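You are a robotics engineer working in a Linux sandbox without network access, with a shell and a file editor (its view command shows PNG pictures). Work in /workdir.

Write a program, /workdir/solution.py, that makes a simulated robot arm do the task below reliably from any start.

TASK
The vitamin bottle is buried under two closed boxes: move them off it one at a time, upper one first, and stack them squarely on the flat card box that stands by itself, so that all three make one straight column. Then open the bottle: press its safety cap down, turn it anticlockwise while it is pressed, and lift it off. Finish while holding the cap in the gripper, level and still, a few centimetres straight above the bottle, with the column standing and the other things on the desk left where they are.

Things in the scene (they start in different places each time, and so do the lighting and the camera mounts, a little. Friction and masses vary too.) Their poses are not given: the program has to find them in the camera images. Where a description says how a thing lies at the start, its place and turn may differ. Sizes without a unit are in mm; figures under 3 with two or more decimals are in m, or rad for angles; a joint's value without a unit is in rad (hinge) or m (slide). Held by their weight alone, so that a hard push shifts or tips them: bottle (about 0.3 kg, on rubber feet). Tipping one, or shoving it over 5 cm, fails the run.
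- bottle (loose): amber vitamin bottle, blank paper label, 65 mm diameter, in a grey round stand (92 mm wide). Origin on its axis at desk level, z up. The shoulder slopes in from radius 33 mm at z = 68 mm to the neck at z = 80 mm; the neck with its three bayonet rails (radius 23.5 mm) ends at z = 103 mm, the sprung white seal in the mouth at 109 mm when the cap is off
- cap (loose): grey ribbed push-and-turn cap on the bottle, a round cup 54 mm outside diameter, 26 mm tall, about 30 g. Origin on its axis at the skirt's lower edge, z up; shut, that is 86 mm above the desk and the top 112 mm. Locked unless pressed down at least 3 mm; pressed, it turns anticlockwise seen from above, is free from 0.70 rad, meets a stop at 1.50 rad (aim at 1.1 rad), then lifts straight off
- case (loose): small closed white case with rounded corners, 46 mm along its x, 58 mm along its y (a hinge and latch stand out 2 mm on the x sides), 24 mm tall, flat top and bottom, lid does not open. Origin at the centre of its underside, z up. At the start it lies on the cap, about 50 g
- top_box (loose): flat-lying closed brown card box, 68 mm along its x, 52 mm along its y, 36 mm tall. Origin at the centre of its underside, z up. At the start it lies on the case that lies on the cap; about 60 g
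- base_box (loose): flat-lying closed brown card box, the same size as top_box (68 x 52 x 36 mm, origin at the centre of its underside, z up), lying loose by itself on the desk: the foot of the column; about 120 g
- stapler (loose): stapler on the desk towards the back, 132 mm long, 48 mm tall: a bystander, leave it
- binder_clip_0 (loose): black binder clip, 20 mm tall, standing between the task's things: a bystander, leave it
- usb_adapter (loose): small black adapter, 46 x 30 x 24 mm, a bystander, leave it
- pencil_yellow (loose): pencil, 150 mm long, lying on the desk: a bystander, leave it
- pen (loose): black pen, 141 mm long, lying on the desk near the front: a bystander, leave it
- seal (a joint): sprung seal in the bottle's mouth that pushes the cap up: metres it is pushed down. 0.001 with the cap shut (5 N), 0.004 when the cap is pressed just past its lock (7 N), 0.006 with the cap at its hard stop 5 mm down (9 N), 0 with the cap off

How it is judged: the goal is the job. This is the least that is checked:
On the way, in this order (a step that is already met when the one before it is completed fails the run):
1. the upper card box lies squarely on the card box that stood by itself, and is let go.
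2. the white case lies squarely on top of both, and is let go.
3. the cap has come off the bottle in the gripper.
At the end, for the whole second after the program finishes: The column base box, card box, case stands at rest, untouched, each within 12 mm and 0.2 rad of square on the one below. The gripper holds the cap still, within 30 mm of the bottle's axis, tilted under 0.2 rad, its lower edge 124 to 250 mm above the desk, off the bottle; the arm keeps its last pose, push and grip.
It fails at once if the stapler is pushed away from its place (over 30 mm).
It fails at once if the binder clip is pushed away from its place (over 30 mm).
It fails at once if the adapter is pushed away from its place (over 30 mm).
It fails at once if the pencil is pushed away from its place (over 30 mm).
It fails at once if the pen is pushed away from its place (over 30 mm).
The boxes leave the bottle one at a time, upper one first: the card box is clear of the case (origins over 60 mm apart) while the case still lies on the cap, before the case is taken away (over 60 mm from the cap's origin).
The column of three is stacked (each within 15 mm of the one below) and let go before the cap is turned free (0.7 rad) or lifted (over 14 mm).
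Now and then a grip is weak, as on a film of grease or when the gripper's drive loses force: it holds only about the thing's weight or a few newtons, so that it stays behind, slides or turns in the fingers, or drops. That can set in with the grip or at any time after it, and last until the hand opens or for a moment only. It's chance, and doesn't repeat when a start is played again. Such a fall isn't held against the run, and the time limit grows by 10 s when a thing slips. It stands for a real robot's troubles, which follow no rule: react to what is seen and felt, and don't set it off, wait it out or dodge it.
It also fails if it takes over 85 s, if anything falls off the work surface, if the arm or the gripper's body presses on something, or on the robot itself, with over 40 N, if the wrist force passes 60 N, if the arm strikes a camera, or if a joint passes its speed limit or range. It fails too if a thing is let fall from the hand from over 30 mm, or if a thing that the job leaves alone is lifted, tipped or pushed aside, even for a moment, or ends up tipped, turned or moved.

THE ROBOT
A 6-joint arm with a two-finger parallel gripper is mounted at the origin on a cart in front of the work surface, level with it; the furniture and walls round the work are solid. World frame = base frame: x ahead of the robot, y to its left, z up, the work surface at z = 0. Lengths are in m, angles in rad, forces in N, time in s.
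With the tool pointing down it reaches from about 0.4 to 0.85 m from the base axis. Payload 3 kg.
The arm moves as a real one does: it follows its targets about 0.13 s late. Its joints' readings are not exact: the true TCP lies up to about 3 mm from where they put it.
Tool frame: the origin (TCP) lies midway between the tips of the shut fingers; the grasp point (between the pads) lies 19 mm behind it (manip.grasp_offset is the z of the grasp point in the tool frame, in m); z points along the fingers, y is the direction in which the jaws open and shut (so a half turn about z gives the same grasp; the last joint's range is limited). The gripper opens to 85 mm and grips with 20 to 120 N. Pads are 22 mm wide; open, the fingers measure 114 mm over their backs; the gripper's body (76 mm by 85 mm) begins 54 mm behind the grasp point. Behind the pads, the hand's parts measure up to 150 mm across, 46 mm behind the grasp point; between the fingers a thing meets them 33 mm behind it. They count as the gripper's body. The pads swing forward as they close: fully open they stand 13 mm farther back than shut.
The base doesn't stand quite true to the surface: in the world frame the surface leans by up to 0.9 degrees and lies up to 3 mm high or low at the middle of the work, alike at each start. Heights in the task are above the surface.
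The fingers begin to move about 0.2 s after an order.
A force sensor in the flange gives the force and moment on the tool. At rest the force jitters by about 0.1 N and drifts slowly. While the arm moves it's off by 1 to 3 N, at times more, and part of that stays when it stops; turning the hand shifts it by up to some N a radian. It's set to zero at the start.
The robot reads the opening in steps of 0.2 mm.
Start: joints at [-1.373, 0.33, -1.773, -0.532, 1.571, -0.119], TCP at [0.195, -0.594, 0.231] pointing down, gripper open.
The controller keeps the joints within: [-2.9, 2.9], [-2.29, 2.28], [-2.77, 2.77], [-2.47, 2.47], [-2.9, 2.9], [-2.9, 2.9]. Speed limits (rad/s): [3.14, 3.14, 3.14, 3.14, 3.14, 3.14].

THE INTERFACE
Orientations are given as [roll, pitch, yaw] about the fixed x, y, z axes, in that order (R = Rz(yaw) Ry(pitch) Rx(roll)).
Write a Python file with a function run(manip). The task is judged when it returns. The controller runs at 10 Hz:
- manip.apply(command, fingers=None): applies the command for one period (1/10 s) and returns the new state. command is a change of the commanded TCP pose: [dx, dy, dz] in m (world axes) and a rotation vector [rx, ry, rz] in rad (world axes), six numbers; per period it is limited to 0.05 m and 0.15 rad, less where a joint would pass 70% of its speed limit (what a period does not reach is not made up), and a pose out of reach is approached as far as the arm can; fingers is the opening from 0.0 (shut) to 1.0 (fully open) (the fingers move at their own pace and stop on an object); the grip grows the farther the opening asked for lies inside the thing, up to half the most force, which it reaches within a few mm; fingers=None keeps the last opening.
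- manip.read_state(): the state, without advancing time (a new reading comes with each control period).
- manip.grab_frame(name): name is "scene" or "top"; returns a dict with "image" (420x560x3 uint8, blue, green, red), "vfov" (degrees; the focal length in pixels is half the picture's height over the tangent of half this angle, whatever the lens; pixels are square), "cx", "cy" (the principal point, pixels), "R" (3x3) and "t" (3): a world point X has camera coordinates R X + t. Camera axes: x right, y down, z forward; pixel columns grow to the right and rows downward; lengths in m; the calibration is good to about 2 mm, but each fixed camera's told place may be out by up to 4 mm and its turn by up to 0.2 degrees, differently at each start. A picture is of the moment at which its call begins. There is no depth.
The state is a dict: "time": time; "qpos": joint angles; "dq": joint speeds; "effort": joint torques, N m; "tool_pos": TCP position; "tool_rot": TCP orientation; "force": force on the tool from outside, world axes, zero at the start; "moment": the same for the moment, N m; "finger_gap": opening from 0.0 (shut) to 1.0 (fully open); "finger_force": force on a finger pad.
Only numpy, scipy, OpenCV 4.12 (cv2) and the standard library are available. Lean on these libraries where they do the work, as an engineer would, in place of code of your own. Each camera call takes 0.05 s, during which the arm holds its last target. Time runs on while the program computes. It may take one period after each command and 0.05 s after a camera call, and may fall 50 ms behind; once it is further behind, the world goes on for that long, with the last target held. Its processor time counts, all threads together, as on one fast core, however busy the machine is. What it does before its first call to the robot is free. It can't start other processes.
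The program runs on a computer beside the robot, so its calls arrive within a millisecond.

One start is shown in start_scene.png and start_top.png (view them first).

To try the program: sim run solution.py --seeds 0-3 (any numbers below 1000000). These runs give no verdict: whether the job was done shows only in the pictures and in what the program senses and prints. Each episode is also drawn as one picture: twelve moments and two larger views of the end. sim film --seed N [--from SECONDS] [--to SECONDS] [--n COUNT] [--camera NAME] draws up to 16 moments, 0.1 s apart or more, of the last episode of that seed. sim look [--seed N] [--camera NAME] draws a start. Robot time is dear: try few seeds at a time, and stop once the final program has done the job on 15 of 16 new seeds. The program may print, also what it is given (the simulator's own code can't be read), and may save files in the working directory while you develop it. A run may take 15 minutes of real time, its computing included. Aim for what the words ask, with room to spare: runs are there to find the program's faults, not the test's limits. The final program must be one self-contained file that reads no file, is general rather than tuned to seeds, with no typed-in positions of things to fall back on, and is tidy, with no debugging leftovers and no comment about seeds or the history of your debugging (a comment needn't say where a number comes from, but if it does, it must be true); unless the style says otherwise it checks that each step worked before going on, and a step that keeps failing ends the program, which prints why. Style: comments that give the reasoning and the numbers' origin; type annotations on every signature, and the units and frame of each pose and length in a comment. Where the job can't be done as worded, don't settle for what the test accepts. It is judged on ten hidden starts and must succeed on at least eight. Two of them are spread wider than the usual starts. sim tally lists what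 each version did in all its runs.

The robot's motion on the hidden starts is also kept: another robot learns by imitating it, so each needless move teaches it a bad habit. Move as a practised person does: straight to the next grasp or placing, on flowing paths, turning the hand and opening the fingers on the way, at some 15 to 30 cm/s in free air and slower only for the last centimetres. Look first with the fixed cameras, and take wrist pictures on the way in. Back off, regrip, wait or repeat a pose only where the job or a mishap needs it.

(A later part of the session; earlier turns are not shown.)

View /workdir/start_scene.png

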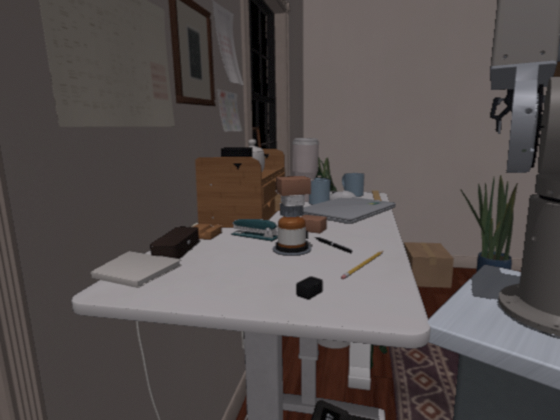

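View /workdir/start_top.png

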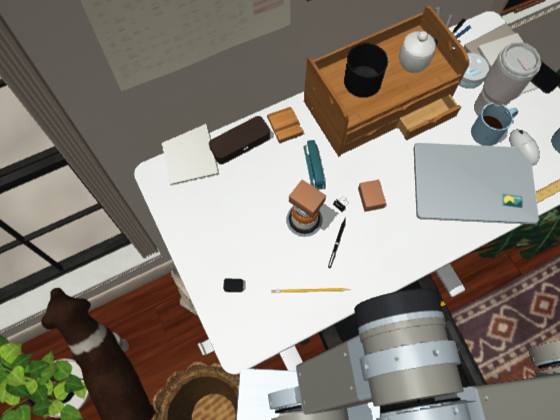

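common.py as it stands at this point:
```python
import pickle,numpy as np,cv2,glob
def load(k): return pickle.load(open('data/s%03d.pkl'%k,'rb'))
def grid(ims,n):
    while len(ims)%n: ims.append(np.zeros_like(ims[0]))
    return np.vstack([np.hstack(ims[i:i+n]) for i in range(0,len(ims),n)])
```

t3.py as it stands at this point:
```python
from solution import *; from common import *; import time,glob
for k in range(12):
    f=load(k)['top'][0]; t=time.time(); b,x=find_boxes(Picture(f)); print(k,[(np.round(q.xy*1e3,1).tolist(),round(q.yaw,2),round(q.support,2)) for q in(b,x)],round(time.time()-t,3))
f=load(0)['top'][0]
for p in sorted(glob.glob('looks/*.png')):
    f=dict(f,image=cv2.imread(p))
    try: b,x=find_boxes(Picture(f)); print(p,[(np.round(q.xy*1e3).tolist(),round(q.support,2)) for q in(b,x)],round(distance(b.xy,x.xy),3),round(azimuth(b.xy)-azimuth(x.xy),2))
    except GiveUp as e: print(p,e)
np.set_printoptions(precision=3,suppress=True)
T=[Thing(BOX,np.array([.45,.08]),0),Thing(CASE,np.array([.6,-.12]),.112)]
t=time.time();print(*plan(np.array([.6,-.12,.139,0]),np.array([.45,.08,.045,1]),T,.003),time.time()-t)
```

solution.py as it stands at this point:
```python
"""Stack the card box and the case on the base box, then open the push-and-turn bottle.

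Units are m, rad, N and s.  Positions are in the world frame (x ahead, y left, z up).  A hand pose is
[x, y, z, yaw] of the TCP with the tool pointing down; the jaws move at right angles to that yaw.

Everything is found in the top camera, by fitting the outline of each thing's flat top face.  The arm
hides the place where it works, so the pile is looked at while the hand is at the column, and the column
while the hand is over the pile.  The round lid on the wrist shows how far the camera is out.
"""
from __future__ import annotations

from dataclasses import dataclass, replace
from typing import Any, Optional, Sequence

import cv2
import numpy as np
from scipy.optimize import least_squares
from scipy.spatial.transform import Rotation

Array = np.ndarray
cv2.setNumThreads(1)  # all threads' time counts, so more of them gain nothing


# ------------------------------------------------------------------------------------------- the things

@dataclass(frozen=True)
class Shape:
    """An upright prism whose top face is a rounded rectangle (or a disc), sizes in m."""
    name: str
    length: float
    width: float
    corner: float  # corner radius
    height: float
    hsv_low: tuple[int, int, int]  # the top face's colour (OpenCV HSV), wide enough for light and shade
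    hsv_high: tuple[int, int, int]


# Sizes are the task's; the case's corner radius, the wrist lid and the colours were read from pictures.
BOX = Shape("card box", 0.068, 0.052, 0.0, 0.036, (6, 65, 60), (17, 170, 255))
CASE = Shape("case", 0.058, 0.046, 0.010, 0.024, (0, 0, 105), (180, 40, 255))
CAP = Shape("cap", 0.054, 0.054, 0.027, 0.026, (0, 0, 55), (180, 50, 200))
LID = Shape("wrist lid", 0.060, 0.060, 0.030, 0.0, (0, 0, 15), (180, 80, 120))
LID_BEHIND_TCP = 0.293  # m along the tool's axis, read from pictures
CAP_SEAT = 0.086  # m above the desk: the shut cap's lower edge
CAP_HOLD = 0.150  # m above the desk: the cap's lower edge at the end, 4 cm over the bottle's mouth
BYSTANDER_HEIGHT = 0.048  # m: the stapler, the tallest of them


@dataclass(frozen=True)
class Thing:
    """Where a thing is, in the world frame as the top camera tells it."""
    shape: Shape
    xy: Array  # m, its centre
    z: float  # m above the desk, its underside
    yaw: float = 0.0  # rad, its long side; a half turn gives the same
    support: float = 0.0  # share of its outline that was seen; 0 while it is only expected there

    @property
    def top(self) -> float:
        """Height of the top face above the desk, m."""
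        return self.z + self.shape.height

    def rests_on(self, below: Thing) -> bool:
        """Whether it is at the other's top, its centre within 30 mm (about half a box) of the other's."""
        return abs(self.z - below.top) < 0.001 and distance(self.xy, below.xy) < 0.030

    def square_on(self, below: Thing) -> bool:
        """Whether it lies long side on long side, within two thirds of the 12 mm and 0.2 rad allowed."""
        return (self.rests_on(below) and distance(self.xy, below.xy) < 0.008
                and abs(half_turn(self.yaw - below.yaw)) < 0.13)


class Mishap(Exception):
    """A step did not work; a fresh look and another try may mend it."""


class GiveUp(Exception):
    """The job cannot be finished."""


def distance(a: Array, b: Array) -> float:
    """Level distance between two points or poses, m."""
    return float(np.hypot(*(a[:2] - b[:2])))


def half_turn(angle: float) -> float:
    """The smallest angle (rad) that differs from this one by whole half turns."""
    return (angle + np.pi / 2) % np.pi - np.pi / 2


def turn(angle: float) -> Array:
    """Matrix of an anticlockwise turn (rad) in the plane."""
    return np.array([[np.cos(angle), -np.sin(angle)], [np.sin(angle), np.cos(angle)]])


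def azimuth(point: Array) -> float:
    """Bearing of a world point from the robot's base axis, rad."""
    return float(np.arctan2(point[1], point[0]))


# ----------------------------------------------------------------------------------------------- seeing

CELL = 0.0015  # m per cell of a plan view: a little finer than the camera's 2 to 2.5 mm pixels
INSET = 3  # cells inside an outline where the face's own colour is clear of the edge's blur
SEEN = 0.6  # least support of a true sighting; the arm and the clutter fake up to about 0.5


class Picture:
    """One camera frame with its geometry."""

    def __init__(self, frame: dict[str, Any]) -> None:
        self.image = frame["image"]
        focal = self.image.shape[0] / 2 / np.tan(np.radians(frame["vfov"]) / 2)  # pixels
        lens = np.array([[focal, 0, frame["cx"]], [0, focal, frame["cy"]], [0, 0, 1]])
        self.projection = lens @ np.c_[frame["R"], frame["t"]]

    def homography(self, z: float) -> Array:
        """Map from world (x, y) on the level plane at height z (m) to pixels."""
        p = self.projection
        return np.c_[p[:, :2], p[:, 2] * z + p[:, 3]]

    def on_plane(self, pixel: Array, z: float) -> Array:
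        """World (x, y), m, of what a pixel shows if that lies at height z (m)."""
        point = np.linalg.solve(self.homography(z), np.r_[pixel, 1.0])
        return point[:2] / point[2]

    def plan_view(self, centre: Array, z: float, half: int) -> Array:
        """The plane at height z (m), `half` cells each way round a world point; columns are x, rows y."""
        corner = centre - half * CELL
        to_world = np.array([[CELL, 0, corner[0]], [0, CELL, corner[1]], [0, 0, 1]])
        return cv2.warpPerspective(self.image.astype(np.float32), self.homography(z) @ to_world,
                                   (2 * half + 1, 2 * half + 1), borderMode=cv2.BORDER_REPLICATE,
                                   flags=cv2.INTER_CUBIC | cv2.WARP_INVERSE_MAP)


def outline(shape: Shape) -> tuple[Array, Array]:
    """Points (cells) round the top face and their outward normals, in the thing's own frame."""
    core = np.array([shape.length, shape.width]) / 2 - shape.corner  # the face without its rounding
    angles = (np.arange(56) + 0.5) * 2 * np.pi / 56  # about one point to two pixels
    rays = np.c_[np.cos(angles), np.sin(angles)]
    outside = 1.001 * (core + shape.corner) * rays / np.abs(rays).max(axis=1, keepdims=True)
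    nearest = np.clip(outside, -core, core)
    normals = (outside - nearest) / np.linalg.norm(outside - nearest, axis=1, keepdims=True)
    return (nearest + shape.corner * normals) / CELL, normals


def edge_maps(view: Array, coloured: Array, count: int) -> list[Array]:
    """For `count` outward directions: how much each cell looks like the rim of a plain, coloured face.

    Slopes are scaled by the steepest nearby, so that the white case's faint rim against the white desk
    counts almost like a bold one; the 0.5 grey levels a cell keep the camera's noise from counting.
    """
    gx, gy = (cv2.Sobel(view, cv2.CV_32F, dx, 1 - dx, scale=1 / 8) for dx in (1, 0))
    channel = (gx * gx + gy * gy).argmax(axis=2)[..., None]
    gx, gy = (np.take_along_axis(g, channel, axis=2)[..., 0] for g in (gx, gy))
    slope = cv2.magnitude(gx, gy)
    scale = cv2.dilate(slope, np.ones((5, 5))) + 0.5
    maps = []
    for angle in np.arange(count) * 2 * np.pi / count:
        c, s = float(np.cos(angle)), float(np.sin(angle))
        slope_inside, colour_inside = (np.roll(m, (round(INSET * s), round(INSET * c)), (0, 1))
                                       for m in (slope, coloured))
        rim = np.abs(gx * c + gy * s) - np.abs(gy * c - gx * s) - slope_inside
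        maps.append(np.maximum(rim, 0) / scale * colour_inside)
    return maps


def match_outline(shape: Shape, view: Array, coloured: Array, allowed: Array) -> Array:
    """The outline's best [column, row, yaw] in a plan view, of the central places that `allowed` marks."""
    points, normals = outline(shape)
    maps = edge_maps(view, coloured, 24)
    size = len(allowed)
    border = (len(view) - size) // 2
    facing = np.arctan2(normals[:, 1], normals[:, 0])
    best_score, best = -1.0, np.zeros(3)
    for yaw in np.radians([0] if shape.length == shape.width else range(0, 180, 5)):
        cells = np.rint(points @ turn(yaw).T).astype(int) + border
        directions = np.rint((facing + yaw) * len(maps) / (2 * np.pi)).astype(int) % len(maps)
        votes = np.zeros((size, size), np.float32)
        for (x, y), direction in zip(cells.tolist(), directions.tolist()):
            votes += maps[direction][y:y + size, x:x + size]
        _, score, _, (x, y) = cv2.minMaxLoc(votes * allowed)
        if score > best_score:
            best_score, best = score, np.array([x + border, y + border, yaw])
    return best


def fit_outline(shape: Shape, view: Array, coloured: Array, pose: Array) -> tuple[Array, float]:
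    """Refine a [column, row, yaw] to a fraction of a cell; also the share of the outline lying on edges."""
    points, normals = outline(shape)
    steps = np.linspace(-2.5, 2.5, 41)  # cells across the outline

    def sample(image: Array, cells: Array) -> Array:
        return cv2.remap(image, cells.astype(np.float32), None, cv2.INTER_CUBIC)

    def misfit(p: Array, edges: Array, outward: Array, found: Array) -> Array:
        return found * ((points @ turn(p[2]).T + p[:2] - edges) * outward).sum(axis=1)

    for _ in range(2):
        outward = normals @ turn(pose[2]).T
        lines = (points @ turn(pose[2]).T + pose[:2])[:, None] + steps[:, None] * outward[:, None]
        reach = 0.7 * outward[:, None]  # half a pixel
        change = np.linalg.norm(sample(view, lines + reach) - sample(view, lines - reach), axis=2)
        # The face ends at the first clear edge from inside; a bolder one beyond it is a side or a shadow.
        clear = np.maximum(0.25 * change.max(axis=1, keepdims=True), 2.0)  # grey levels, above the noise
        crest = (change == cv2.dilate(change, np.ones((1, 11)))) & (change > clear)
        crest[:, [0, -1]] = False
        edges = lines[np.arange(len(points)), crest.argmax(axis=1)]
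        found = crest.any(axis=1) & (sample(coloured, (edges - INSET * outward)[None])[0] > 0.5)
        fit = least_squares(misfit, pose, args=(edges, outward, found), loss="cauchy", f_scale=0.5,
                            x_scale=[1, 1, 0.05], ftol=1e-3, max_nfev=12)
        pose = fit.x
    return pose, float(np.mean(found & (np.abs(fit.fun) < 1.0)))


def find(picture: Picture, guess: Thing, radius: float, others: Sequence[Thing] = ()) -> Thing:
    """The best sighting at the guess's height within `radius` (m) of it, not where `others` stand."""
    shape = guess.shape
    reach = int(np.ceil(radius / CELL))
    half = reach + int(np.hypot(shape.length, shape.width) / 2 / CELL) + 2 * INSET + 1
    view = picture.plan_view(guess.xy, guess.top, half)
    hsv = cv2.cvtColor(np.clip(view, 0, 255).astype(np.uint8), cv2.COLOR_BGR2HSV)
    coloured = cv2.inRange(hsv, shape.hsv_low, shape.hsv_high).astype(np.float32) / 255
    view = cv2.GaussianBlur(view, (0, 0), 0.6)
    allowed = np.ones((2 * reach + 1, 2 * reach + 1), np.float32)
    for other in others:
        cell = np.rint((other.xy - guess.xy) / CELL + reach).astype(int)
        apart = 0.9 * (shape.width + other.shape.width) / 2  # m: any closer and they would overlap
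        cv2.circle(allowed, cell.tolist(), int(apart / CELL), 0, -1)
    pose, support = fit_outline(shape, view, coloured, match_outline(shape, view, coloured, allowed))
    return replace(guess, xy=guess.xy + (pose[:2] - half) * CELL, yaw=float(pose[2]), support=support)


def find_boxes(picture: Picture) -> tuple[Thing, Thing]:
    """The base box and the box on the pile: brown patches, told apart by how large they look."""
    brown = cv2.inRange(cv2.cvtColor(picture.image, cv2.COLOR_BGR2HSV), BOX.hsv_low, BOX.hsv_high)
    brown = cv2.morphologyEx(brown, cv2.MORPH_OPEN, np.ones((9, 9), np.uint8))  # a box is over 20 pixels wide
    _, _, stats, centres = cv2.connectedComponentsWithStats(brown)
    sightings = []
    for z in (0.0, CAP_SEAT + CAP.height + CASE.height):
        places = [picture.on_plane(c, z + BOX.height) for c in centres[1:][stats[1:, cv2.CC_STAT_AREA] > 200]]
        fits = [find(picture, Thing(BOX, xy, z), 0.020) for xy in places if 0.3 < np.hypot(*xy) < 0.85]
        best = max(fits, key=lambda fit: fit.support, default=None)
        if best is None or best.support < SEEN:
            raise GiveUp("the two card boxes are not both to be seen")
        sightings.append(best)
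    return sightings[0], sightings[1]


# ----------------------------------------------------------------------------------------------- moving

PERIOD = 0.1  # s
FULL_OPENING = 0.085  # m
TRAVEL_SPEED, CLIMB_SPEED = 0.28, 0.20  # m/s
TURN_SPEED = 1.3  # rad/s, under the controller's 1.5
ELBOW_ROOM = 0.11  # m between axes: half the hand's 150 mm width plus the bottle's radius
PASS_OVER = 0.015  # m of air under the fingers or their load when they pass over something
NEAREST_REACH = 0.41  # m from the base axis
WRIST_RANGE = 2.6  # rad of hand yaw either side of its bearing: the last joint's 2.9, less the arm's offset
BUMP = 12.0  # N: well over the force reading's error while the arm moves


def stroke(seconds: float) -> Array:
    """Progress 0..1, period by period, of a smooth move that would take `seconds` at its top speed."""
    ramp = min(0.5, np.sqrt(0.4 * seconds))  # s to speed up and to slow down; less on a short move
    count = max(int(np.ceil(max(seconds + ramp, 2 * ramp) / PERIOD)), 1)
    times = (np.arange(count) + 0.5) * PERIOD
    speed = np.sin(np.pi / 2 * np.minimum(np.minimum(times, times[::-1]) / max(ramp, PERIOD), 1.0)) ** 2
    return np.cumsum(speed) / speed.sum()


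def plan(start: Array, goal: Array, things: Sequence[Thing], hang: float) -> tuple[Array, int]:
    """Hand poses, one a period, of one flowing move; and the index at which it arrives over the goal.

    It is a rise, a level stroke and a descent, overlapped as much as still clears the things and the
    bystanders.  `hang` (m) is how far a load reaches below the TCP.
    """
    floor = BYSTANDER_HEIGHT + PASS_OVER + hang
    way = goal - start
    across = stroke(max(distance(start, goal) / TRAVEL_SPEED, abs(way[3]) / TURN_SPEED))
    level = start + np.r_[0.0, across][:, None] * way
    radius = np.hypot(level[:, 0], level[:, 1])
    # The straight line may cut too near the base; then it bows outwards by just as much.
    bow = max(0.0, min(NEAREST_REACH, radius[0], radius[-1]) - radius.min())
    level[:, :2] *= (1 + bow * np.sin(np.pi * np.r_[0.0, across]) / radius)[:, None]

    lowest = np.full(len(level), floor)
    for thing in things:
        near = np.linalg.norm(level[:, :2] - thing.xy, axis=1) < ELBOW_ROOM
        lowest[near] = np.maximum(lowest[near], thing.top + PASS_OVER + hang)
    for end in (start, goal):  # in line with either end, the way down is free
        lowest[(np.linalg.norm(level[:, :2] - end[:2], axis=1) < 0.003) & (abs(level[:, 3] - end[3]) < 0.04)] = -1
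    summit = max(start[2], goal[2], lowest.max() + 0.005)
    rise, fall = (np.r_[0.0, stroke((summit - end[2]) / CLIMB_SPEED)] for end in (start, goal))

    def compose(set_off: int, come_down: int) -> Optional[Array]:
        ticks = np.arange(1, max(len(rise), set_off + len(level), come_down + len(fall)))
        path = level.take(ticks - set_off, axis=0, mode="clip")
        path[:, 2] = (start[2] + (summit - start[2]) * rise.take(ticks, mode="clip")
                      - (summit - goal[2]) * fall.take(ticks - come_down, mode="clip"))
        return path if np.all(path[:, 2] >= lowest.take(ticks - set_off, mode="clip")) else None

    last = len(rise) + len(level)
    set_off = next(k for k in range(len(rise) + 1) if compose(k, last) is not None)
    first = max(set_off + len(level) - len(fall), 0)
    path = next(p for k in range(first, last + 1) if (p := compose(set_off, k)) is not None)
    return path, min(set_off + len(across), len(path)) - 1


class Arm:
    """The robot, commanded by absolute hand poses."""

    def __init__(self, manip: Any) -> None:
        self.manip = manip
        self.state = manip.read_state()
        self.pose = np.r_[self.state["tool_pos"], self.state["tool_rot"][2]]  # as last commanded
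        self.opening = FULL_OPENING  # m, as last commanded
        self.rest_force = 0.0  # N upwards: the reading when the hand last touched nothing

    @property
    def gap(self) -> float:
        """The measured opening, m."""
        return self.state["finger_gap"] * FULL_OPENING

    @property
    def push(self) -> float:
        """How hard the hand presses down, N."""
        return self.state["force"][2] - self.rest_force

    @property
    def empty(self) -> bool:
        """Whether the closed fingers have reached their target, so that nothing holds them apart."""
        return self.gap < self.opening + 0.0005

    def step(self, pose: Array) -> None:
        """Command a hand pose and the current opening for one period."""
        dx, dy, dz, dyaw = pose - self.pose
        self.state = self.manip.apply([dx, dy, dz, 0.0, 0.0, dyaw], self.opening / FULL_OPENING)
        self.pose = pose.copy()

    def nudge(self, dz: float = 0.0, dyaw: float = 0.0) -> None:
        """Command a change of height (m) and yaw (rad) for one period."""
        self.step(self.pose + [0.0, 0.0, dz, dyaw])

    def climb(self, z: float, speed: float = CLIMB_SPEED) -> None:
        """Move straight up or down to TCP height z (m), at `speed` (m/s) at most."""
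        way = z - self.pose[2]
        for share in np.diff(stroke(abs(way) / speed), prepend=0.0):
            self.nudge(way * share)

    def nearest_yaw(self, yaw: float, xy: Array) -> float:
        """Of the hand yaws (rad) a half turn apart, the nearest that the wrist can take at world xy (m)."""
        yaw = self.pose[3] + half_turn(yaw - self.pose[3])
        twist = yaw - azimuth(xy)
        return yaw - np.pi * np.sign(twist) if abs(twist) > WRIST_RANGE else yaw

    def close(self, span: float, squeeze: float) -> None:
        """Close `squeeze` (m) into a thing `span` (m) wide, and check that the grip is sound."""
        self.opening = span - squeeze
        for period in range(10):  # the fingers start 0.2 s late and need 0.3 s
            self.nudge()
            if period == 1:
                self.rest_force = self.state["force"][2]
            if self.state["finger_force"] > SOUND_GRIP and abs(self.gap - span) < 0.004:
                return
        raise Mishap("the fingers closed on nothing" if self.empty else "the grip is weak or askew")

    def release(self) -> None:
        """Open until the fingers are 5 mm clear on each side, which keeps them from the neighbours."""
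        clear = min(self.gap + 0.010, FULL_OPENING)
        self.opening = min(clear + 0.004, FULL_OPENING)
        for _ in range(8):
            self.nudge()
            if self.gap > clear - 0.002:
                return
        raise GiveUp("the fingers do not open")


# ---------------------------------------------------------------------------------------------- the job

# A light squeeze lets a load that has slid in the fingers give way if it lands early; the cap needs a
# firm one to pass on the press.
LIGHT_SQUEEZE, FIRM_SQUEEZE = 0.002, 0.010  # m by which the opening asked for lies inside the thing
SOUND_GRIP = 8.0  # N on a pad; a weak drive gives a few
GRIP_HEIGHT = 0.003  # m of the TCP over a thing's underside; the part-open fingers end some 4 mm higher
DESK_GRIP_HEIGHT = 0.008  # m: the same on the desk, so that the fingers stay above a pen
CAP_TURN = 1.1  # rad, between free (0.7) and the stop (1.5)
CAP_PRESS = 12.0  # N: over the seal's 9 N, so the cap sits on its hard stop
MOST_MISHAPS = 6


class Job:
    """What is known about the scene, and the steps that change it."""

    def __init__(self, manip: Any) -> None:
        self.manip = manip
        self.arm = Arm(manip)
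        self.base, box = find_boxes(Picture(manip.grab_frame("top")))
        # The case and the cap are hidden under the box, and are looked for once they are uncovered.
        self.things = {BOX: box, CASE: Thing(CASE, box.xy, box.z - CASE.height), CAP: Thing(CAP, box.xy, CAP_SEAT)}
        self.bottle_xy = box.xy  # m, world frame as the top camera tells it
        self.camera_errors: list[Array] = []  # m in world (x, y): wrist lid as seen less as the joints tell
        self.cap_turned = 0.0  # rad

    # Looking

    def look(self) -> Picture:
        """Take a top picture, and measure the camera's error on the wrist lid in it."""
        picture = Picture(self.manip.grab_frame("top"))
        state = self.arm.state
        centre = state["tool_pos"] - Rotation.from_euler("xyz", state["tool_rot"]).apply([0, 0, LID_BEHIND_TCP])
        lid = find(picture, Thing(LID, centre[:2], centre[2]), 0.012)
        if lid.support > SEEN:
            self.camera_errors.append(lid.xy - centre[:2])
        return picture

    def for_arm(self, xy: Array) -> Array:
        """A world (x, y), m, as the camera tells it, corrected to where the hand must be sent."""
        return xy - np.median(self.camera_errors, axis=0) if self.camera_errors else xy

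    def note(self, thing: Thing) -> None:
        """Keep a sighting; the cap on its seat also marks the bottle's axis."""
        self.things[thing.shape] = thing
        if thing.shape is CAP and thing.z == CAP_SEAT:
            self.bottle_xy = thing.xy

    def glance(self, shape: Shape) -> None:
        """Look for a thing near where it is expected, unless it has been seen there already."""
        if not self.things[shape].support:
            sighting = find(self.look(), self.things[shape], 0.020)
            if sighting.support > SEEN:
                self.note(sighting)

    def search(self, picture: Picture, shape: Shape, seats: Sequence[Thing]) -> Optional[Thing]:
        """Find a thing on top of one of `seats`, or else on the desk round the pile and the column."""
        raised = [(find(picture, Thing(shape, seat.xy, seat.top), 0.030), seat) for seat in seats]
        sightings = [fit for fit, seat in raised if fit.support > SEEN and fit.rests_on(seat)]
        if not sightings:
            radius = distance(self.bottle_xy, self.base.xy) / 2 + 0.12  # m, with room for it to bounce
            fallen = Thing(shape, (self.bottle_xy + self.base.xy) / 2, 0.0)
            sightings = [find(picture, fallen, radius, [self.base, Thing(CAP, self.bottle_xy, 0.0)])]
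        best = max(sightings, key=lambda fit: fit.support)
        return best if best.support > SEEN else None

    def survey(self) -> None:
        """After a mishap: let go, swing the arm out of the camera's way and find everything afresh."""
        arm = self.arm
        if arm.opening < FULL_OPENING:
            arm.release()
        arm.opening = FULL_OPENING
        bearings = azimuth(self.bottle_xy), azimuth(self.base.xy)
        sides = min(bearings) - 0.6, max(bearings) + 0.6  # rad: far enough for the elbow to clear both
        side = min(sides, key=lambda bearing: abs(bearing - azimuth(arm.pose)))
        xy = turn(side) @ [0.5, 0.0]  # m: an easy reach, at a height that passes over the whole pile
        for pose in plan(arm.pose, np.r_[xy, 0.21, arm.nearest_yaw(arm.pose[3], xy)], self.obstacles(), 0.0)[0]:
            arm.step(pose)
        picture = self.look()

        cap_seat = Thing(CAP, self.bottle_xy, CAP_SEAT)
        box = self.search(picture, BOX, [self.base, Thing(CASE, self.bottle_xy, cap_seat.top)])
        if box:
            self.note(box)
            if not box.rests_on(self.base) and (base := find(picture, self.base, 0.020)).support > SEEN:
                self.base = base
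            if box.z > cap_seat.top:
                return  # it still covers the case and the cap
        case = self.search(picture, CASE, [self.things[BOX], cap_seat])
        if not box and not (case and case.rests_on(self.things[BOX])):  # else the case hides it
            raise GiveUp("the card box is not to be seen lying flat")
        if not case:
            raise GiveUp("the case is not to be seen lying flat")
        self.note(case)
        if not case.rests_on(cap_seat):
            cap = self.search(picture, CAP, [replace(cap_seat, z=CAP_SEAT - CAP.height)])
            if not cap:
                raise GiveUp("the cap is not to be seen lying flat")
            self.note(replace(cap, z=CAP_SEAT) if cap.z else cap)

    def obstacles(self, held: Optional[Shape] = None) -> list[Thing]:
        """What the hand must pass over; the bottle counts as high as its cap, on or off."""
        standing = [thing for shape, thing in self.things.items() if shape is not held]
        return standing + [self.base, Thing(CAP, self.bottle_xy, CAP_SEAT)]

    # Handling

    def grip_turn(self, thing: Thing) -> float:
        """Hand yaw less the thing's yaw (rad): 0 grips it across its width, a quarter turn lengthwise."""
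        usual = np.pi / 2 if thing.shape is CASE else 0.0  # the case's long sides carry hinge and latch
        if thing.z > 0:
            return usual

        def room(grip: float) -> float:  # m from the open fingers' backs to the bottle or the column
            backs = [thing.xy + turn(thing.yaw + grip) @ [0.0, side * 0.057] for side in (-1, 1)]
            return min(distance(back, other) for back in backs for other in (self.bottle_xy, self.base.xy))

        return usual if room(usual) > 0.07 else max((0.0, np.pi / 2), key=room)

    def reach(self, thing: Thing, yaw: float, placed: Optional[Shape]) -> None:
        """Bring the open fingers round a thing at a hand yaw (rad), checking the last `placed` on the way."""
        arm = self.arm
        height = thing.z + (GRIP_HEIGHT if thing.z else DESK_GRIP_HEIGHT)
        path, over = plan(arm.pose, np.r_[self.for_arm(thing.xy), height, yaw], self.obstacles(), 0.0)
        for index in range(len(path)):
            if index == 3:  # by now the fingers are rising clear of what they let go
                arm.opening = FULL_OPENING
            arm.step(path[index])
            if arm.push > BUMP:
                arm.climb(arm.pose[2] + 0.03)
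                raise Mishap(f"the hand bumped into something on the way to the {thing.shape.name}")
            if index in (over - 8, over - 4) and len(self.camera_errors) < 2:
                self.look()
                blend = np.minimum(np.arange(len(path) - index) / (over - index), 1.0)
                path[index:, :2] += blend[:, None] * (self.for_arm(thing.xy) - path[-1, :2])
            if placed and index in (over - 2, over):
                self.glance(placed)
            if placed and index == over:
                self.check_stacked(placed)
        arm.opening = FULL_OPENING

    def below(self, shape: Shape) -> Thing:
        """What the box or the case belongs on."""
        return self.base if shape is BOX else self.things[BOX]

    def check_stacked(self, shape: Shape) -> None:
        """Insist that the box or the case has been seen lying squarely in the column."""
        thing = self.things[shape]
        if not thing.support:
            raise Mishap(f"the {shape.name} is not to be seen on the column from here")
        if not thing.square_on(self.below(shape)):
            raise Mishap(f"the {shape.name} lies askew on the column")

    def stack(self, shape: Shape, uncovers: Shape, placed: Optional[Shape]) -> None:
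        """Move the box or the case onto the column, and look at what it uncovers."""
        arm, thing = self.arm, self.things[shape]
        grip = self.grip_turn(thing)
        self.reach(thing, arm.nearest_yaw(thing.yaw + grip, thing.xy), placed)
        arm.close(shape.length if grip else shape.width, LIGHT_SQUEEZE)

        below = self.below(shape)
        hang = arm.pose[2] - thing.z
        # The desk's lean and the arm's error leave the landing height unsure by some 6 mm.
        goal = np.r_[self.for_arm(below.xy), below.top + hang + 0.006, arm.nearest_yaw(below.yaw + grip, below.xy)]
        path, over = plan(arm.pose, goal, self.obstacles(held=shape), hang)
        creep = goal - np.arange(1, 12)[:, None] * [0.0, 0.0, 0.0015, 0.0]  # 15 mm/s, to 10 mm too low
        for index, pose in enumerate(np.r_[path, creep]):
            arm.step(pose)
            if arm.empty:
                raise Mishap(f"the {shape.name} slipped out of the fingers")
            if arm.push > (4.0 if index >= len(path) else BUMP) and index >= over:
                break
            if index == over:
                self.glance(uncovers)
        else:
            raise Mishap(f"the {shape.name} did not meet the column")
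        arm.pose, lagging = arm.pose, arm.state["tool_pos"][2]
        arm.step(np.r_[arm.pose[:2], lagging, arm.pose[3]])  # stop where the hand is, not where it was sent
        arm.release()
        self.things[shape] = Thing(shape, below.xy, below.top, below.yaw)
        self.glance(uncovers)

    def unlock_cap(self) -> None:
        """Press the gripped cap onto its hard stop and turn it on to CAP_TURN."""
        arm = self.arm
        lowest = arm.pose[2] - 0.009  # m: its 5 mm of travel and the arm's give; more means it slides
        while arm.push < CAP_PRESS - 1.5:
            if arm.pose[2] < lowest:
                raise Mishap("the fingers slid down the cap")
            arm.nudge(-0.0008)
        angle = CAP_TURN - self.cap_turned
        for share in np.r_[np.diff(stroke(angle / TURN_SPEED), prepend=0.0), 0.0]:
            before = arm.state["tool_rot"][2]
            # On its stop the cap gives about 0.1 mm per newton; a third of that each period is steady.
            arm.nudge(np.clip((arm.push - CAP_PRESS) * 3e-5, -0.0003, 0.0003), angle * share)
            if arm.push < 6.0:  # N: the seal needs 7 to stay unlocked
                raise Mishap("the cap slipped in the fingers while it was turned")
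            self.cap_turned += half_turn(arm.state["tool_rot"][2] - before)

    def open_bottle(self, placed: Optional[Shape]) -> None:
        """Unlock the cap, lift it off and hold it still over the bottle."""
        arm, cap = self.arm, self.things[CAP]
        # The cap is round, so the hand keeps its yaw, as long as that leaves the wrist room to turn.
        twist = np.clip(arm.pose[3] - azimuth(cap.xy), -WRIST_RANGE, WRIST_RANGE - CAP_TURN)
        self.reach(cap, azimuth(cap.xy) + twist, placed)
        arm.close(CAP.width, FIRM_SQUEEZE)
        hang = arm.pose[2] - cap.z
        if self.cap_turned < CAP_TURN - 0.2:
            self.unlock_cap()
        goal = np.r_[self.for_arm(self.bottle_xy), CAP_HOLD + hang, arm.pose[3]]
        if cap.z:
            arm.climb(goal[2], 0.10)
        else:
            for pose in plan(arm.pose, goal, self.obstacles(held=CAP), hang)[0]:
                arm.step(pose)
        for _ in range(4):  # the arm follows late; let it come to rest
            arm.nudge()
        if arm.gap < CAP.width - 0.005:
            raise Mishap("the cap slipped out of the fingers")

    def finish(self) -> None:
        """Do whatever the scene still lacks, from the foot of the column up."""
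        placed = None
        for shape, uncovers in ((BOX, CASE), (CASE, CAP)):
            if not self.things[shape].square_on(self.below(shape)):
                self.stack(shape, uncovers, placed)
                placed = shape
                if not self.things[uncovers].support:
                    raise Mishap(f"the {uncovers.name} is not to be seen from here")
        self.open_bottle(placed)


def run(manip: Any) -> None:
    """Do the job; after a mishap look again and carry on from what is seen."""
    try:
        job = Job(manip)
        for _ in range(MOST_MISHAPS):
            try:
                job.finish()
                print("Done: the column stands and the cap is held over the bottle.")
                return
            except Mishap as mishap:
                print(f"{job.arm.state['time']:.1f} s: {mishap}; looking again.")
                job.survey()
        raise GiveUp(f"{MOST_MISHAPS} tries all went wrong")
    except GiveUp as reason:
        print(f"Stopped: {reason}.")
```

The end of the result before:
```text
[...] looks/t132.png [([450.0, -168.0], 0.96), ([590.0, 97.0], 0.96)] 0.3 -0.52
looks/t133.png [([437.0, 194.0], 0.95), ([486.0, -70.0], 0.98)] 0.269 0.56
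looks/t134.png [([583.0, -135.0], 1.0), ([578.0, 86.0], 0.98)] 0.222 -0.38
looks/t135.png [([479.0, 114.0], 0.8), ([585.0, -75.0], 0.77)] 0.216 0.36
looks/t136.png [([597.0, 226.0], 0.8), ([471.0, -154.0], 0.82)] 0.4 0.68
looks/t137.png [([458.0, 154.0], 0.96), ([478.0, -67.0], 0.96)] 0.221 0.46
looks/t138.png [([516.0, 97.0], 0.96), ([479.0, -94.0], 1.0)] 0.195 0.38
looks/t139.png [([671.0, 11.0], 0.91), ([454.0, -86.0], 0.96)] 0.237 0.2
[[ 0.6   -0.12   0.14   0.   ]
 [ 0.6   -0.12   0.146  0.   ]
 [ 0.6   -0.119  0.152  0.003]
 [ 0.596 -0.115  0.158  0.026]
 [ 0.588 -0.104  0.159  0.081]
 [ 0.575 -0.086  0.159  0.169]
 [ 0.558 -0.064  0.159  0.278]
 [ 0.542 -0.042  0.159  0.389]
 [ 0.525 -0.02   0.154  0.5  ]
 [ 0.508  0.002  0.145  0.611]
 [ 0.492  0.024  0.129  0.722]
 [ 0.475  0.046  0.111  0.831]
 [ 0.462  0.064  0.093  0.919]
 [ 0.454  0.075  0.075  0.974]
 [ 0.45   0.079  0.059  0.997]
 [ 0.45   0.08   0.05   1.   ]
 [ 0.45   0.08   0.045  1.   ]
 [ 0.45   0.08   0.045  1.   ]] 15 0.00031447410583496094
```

```bash
cd /workdir; cat > t4.py <<'E'
from solution import *; from common import *; import glob
ims=[]
for k in (102,112,113,121,125,124,123,139,119):
    im=cv2.imread('looks/t%d.png'%k); ims.append(im)
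cv2.imwrite('v.png',grid(ims,3))
f=load(0)['top'][0]
for p in sorted(glob.glob('looks/*.png')):
    P=Picture(dict(f,image=cv2.imread(p)));hsv=cv2.cvtColor(P.image, cv2.COLOR_BGR2HSV)
    brown = cv2.morphologyEx(cv2.inRange(hsv, BOX.hsv_low, BOX.hsv_high), cv2.MORPH_OPEN, np.ones((9, 9), np.uint8))
    _, l, stats, centres = cv2.connectedComponentsWithStats(brown)
    o=[]
    for i in range(1,len(stats)):
        xy=P.on_plane(centres[i],.036)
        if stats[i,4]>200 and .3<np.hypot(*xy)<.9: o.append((centres[i].astype(int).tolist(),int(stats[i,4]),np.median(hsv[l==i],0).astype(int).tolist()))
    if p[7:10] in '102 112 113 121 125 124 123': print(p,o)
E
python3 t4.py
```

View /workdir/v.png

```text
looks/t102.png [([289, 120], 754, [15, 151, 193]), ([262, 195], 550, [12, 108, 195]), ([484, 267], 1831, [8, 155, 86]), ([185, 335], 4156, [8, 148, 94]), ([549, 298], 390, [10, 97, 117]), ([524, 369], 564, [7, 134, 108])]
looks/t112.png [([427, 114], 896, [16, 140, 189]), ([383, 207], 801, [11, 133, 181]), ([252, 232], 591, [11, 133, 182]), ([549, 308], 523, [10, 98, 111]), ([509, 331], 683, [11, 88, 126]), ([524, 369], 442, [9, 101, 117])]
looks/t113.png [([415, 104], 1032, [16, 138, 189]), ([277, 117], 730, [15, 158, 195]), ([342, 125], 1290, [14, 138, 65]), ([240, 125], 616, [11, 72, 68]), ([386, 179], 661, [11, 116, 195]), ([264, 222], 540, [11, 108, 199]), ([469, 254], 988, [7, 152, 82]), ([180, 330], 3466, [8, 149, 90]), ([537, 288], 576, [10, 93, 117]), ([496, 311], 631, [11, 88, 128]), ([509, 359], 896, [7, 138, 103])]
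looks/t121.png [([265, 126], 713, [15, 148, 173]), ([377, 194], 698, [11, 106, 174]), ([473, 255], 2457, [8, 143, 79]), ([252, 245], 547, [12, 102, 177]), ([531, 286], 269, [11, 90, 109]), ([193, 361], 5349, [11, 140, 87]), ([519, 341], 205, [8, 122, 93]), ([513, 413], 379, [8, 114, 92])]
looks/t123.png [([416, 100], 822, [17, 139, 193]), ([229, 127], 696, [11, 100, 63]), ([189, 204], 766, [12, 132, 188]), ([414, 227], 688, [12, 132, 187]), ([539, 292], 593, [11, 94, 119]), ([498, 315], 669, [11, 87, 132]), ([518, 351], 381, [9, 124, 112]), ([188, 379], 1474, [15, 149, 100])]
looks/t124.png [([449, 111], 258, [16, 138, 96]), ([243, 143], 913, [10, 94, 63]), ([265, 171], 712, [12, 130, 194]), ([395, 170], 575, [12, 129, 193]), ([549, 320], 514, [11, 96, 120]), ([508, 341], 671, [11, 86, 136]), ([183, 387], 1133, [15, 147, 100])]
looks/t125.png [([295, 114], 747, [15, 154, 201]), ([250, 122], 939, [14, 72, 83]), ([241, 181], 497, [12, 112, 207]), ([490, 277], 2705, [8, 143, 83]), ([176, 290], 1971, [8, 150, 86]), ([547, 312], 596, [11, 88, 111]), ([503, 331], 627, [11, 86, 122]), ([186, 357], 1092, [15, 145, 97]), ([509, 383], 353, [8, 131, 100])]
```

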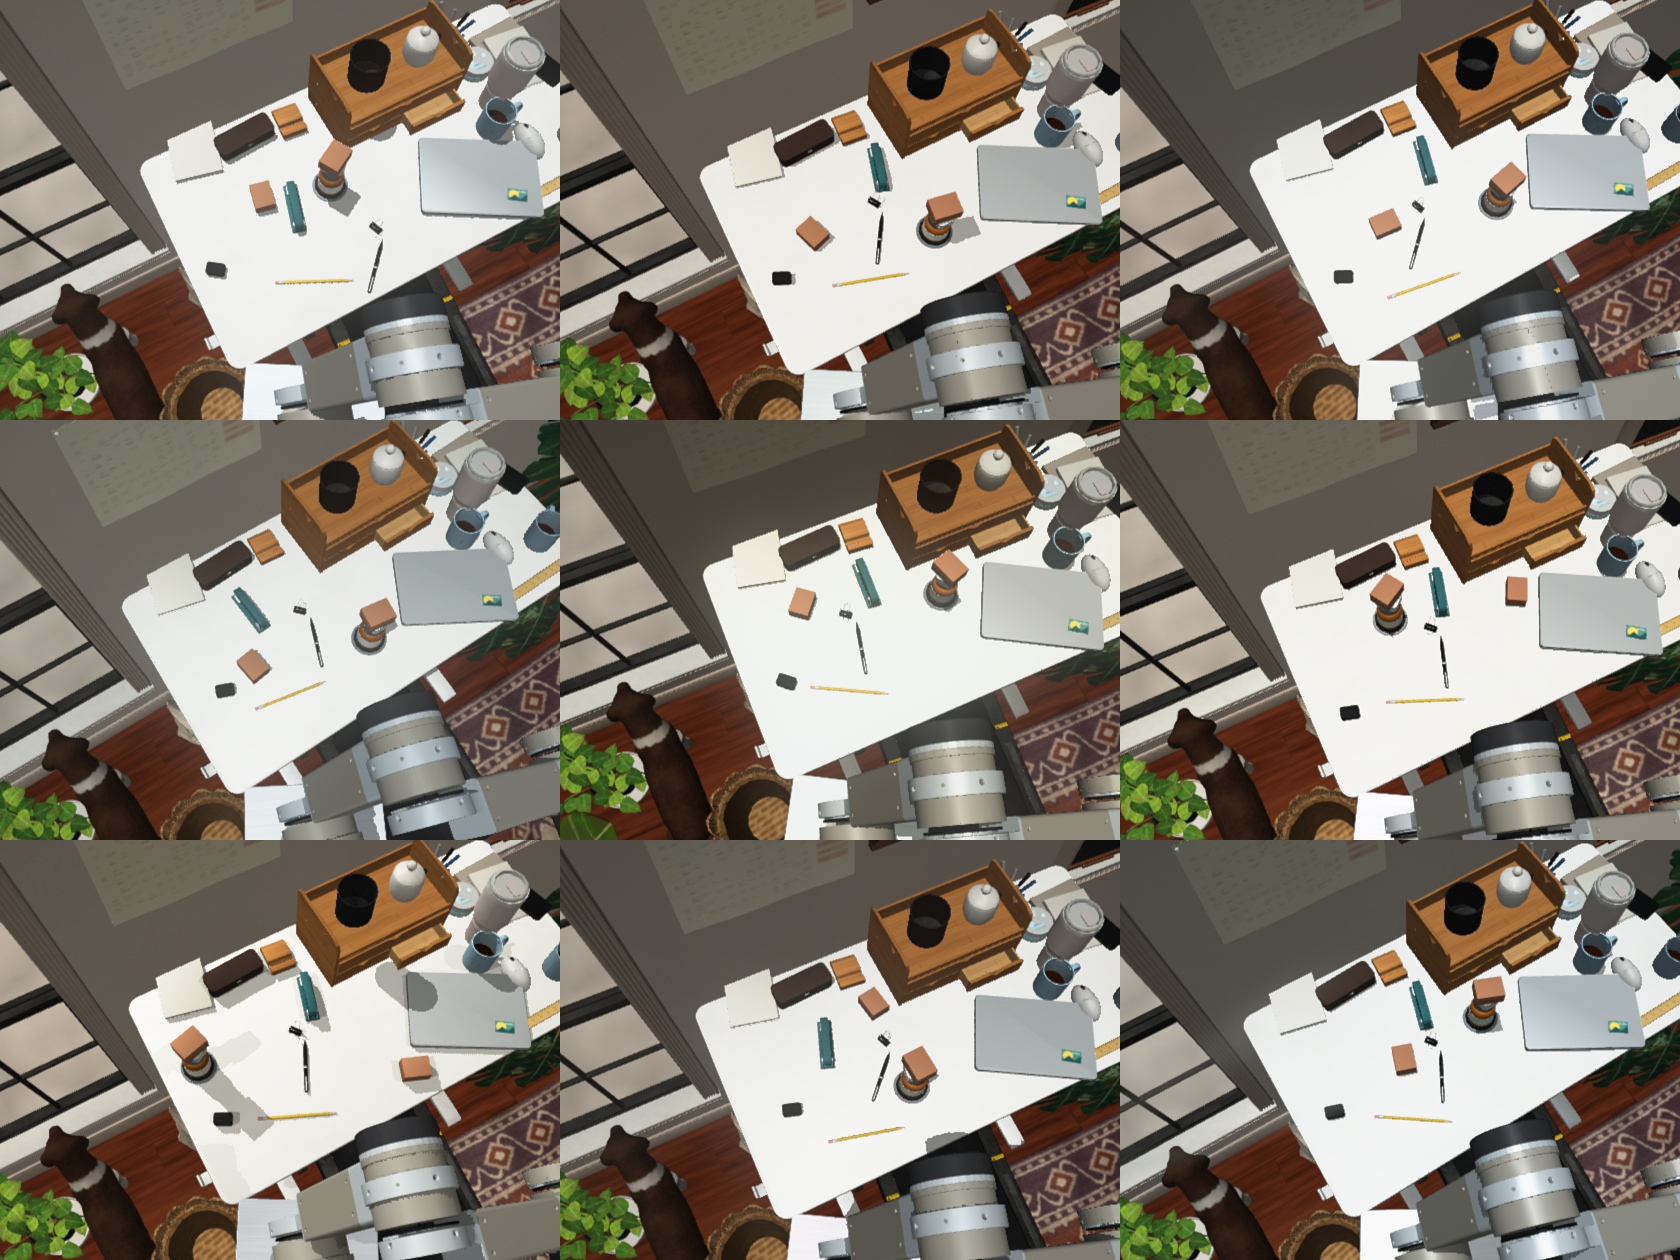

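```bash
cd /workdir; python3 - <<'E'
s=open('solution.py').read()
a=s.index('def find_boxes'); b=s.index('# ----------------------------------------------------------------------------------------------- moving')
s=s[:a]+'''def find_boxes(picture: Picture) -> tuple[Thing, Thing]:
    """The base box and the box on the pile: brown patches on the desk, the raised one looking larger."""
    hsv = cv2.cvtColor(picture.image, cv2.COLOR_BGR2HSV)
    brown = cv2.inRange(hsv, BOX.hsv_low, BOX.hsv_high).astype(np.float32) / 255
    pale = cv2.inRange(hsv, CASE.hsv_low, CASE.hsv_high).astype(np.float32) / 255
    patch = cv2.GaussianBlur(brown * hsv[..., 2], (0, 0), 6)  # a box is 20 to 30 pixels across
    peaks = ((patch == cv2.dilate(patch, np.ones((25, 25)))) & (cv2.blur(brown, (13, 13)) > 0.7)
             & (cv2.blur(pale, (61, 61)) > 0.25))
    fits = []
    for z in (0.0, CAP_SEAT + CAP.height + CASE.height):
        places = [picture.on_plane(pixel, z + BOX.height) for pixel in np.argwhere(peaks)[:, ::-1]]
        fits.append([find(picture, Thing(BOX, xy, z), 0.020) for xy in places if 0.3 < np.hypot(*xy) < 0.85])
    # One patch, taken at both heights, gives places less than 0.09 m apart.
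    pairs = [(base, box) for base in fits[0] for box in fits[1]
             if distance(base.xy, box.xy) > 0.09 and min(base.support, box.support) > SEEN]
    if not pairs:
        raise GiveUp("the two card boxes are not both to be seen")
    return max(pairs, key=lambda pair: pair[0].support + pair[1].support)


'''+s[b:]
s=s.replace('(17, 170, 255)','(14, 170, 255)')
open('solution.py','w').write(s)
E
python3 t3.py | head -52 | cut -c1-110
cat > t5.py <<'E'
from solution import *; from common import *
for k in range(12):
    P=Picture(load(k)['top'][0]); b,x=find_boxes(P)
    def alt(t,z):
        h=P.homography(t.top)@np.r_[t.xy,1]; return round(find(P,Thing(BOX,P.on_plane(h[:2]/h[2],z+.036),z),.02).support,2)
    print(alt(b,.136),alt(x,0),end=' | ')
E
python3 t5.py
```

```text
0 [([543.9, 103.2], 1.52, 0.98), ([484.0, -141.0], 0.07, 1.0)] 0.111
1 [([410.9, -148.6], 1.48, 0.98), ([541.1, 199.0], 1.83, 0.98)] 0.063
2 [([447.1, 12.2], 0.21, 1.0), ([416.2, 176.6], 2.04, 0.98)] 0.08
3 [([451.7, 78.7], 0.6, 1.0), ([597.5, -126.2], 1.74, 0.98)] 0.102
4 [([418.2, 41.3], 0.96, 1.0), ([532.9, -84.2], 0.41, 0.98)] 0.08
5 [([575.2, 184.0], 1.85, 1.0), ([518.6, -74.0], 0.21, 0.98)] 0.125
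6 [([549.0, -190.5], 1.39, 0.93), ([548.0, 91.3], 1.58, 0.73)] 0.079
7 [([578.6, -105.9], 0.38, 1.0), ([448.2, 74.7], 2.97, 0.91)] 0.081
8 [([601.3, 126.4], 0.5, 0.98), ([441.7, -188.5], 2.1, 1.0)] 0.057
9 [([592.6, -69.2], 1.23, 0.88), ([529.6, 219.9], 0.11, 0.93)] 0.073
10 [([599.6, 85.1], 0.25, 0.93), ([581.0, -160.3], 2.76, 1.0)] 0.14
11 [([473.8, 138.5], 3.12, 0.84), ([576.5, -169.0], 0.02, 0.98)] 0.075
looks/t100.png [([561.0, 106.0], 0.71), ([389.0, -292.0], 0.82)] 0.434 0.83
looks/t101.png [([577.0, -24.0], 0.71), ([445.0, 225.0], 0.66)] 0.282 -0.51
looks/t102.png [([574.0, 139.0], 0.86), ([619.0, -33.0], 0.91)] 0.178 0.29
looks/t103.png [([488.0, -116.0], 0.75), ([481.0, 177.0], 0.84)] 0.293 -0.59
looks/t104.png [([508.0, 129.0], 0.96), ([573.0, -120.0], 0.98)] 0.258 0.46
looks/t105.png [([497.0, 161.0], 0.95), ([572.0, -60.0], 0.93)] 0.234 0.42
looks/t106.png [([570.0, -67.0], 0.91), ([562.0, 261.0], 0.91)] 0.328 -0.55
looks/t107.png [([479.0, 132.0], 0.77), ([499.0, -115.0], 0.91)] 0.248 0.5
looks/t108.png [([516.0, 59.0], 0.96), ([534.0, -175.0], 0.98)] 0.235 0.43
looks/t109.png [([569.0, -35.0], 0.96), ([463.0, 129.0], 0.98)] 0.195 -0.33
looks/t110.png [([623.0, -23.0], 0.86), ([430.0, 102.0], 1.0)] 0.229 -0.27
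looks/t111.png [([471.0, 43.0], 0.89), ([457.0, -99.0], 0.91)] 0.143 0.31
looks/t112.png [([475.0, 159.0], 0.7), ([497.0, -143.0], 0.98)] 0.303 0.6
looks/t113.png [([500.0, 129.0], 0.79), ([565.0, -153.0], 0.98)] 0.289 0.52
looks/t114.png [([449.0, -108.0], 0.93), ([434.0, 55.0], 0.98)] 0.163 -0.36
looks/t115.png [([559.0, -80.0], 0.96), ([382.0, 229.0], 1.0)] 0.356 -0.68
looks/t116.png [([484.0, 315.0], 1.0), ([553.0, -73.0], 1.0)] 0.395 0.71
looks/t117.png [([592.0, 21.0], 0.93), ([468.0, -101.0], 0.96)] 0.174 0.25
looks/t118.png [([622.0, -162.0], 0.96), ([493.0, 176.0], 0.93)] 0.362 -0.6
looks/t119.png [([514.0, 83.0], 0.71), ([642.0, -111.0], 0.89)] 0.232 0.33
looks/t120.png [([522.0, 254.0], 0.98), ([507.0, -58.0], 1.0)] 0.313 0.57
looks/t121.png [([297.0, 367.0], 0.7), ([529.0, -130.0], 0.7)] 0.548 1.13
looks/t122.png [([546.0, 153.0], 0.89), ([555.0, -122.0], 0.98)] 0.276 0.49
looks/t123.png [([500.0, -243.0], 0.96), ([492.0, 294.0], 1.0)] 0.537 -0.99
looks/t124.png [([656.0, -203.0], 0.75), ([579.0, 124.0], 0.82)] 0.336 -0.51
looks/t125.png [([608.0, 191.0], 0.98), ([648.0, -161.0], 0.88)] 0.355 0.55
looks/t126.png [([593.0, 215.0], 0.93), ([578.0, -103.0], 1.0)] 0.319 0.53
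looks/t127.png [([472.0, 174.0], 0.98), ([559.0, -98.0], 0.96)] 0.285 0.53
looks/t128.png [([531.0, -162.0], 1.0), ([475.0, 195.0], 0.96)] 0.361 -0.69
looks/t129.png [([504.0, -70.0], 0.96), ([464.0, 295.0], 0.98)] 0.367 -0.7
looks/t130.png [([465.0, -141.0], 1.0), ([498.0, 277.0], 0.98)] 0.42 -0.8
looks/t131.png [([543.0, 268.0], 0.86), ([473.0, -102.0], 0.93)] 0.376 0.67
looks/t132.png [([450.0, -168.0], 0.96), ([590.0, 97.0], 0.98)] 0.3 -0.52
looks/t133.png [([436.0, 194.0], 0.96), ([486.0, -70.0], 0.98)] 0.269 0.56
looks/t134.png [([583.0, -135.0], 0.98), ([578.0, 86.0], 0.98)] 0.221 -0.38
looks/t135.png [([479.0, 114.0], 0.79), ([585.0, -74.0], 0.96)] 0.216 0.36
looks/t136.png [([597.0, 226.0], 0.82), ([471.0, -154.0], 0.79)] 0.4 0.68
looks/t137.png [([458.0, 154.0], 0.96), ([478.0, -67.0], 0.98)] 0.221 0.46
looks/t138.png [([516.0, 97.0], 1.0), ([479.0, -94.0], 0.98)] 0.195 0.38
looks/t139.png [([671.0, 11.0], 0.95), ([454.0, -86.0], 0.98)] 0.237 0.2
0.46 0.55 | 0.57 0.54 | 0.57 0.7 | 0.75 0.59 | 0.68 0.48 | 0.48 0.52 | 0.46 0.52 | 0.48 0.55 | 0.68 0.5 | 0.46 0.52 | 0.54 0.52 | 0.64 0.5 |
```

```bash
cd /workdir; python3 - <<'E'
s=open('solution.py').read()
s=s.replace('''    hsv_low: tuple''','''    contrast: float  # grey levels by which its rim stands out at least
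    hsv_low: tuple''')
s=s.replace('0.036, (6, 65','0.036, 14.0, (8, 65').replace('0.024, (0','0.024, 2.0, (0').replace('0.026, (0','0.026, 5.0, (0').replace('0.0, (0, 0, 15)','0.0, 4.0, (0, 0, 15)')
s=s.replace(", 2.0)  # grey levels, above the noise",", shape.contrast)")
open('solution.py','w').write(s)
E
python3 t3.py | head -52 | awk 'NR<=12 || /t100|t121|t101|t112/'; python3 t5.py
cat > t6.py <<'E'
from solution import *; from common import *
def draw(P,t,k=5,half=42):
    v=P.plan_view(t.xy,t.top,half); a=cv2.resize(np.clip(v,0,255).astype(np.uint8),None,fx=k,fy=k,interpolation=cv2.INTER_CUBIC)
    for p in outline(t.shape)[0]@turn(t.yaw).T+half: cv2.circle(a,tuple(((p+.5)*k).astype(int).tolist()),1,(0,0,255),-1)
    cv2.putText(a,'%.2f'%t.support,(3,14),0,.5,(255,0,0)); return a
if __name__=='__main__':
    ims=[]
    for k in (6,9,11,7):
        P=Picture(load(k)['top'][0])
        for t in find_boxes(P): ims.append(draw(P,t))
    cv2.imwrite('v.png',grid(ims,4))
E
python3 t6.py
```

View /workdir/v.png

```text
0 [([543.9, 103.2], 1.52, 0.98), ([484.0, -141.0], 0.07, 1.0)] 0.1
1 [([410.9, -148.6], 1.48, 0.98), ([541.2, 199.1], 1.83, 1.0)] 0.058
2 [([447.1, 12.2], 0.21, 1.0), ([416.2, 176.6], 2.04, 0.98)] 0.072
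3 [([451.7, 78.7], 0.6, 1.0), ([597.5, -126.2], 1.74, 0.98)] 0.077
4 [([418.2, 41.3], 0.96, 1.0), ([532.9, -84.2], 0.41, 0.98)] 0.085
5 [([575.2, 184.0], 1.85, 1.0), ([518.6, -74.0], 0.21, 0.98)] 0.075
6 [([549.0, -190.5], 1.39, 0.93), ([548.0, 91.3], 1.58, 0.73)] 0.067
7 [([578.6, -105.9], 0.38, 1.0), ([448.2, 74.7], 2.97, 0.91)] 0.063
8 [([601.3, 126.4], 0.5, 0.98), ([441.7, -188.5], 2.1, 1.0)] 0.062
9 [([592.6, -69.2], 1.23, 0.88), ([529.6, 219.9], 0.11, 0.93)] 0.061
10 [([599.6, 85.1], 0.25, 0.93), ([581.0, -160.3], 2.76, 1.0)] 0.142
11 [([473.8, 138.5], 3.12, 0.84), ([576.5, -169.0], 0.02, 0.98)] 0.089
looks/t100.png [([561.0, 106.0], 0.71), ([487.0, -161.0], 0.75)] 0.278 0.51
looks/t101.png [([577.0, -24.0], 0.71), ([445.0, 225.0], 0.66)] 0.282 -0.51
looks/t112.png [([475.0, 159.0], 0.7), ([497.0, -143.0], 0.98)] 0.303 0.6
looks/t121.png the two card boxes are not both to be seen
0.46 0.5 | 0.57 0.5 | 0.54 0.7 | 0.75 0.5 | 0.68 0.48 | 0.48 0.48 | 0.45 0.5 | 0.48 0.5 | 0.68 0.5 | 0.46 0.5 | 0.54 0.5 | 0.64 0.5 |
```

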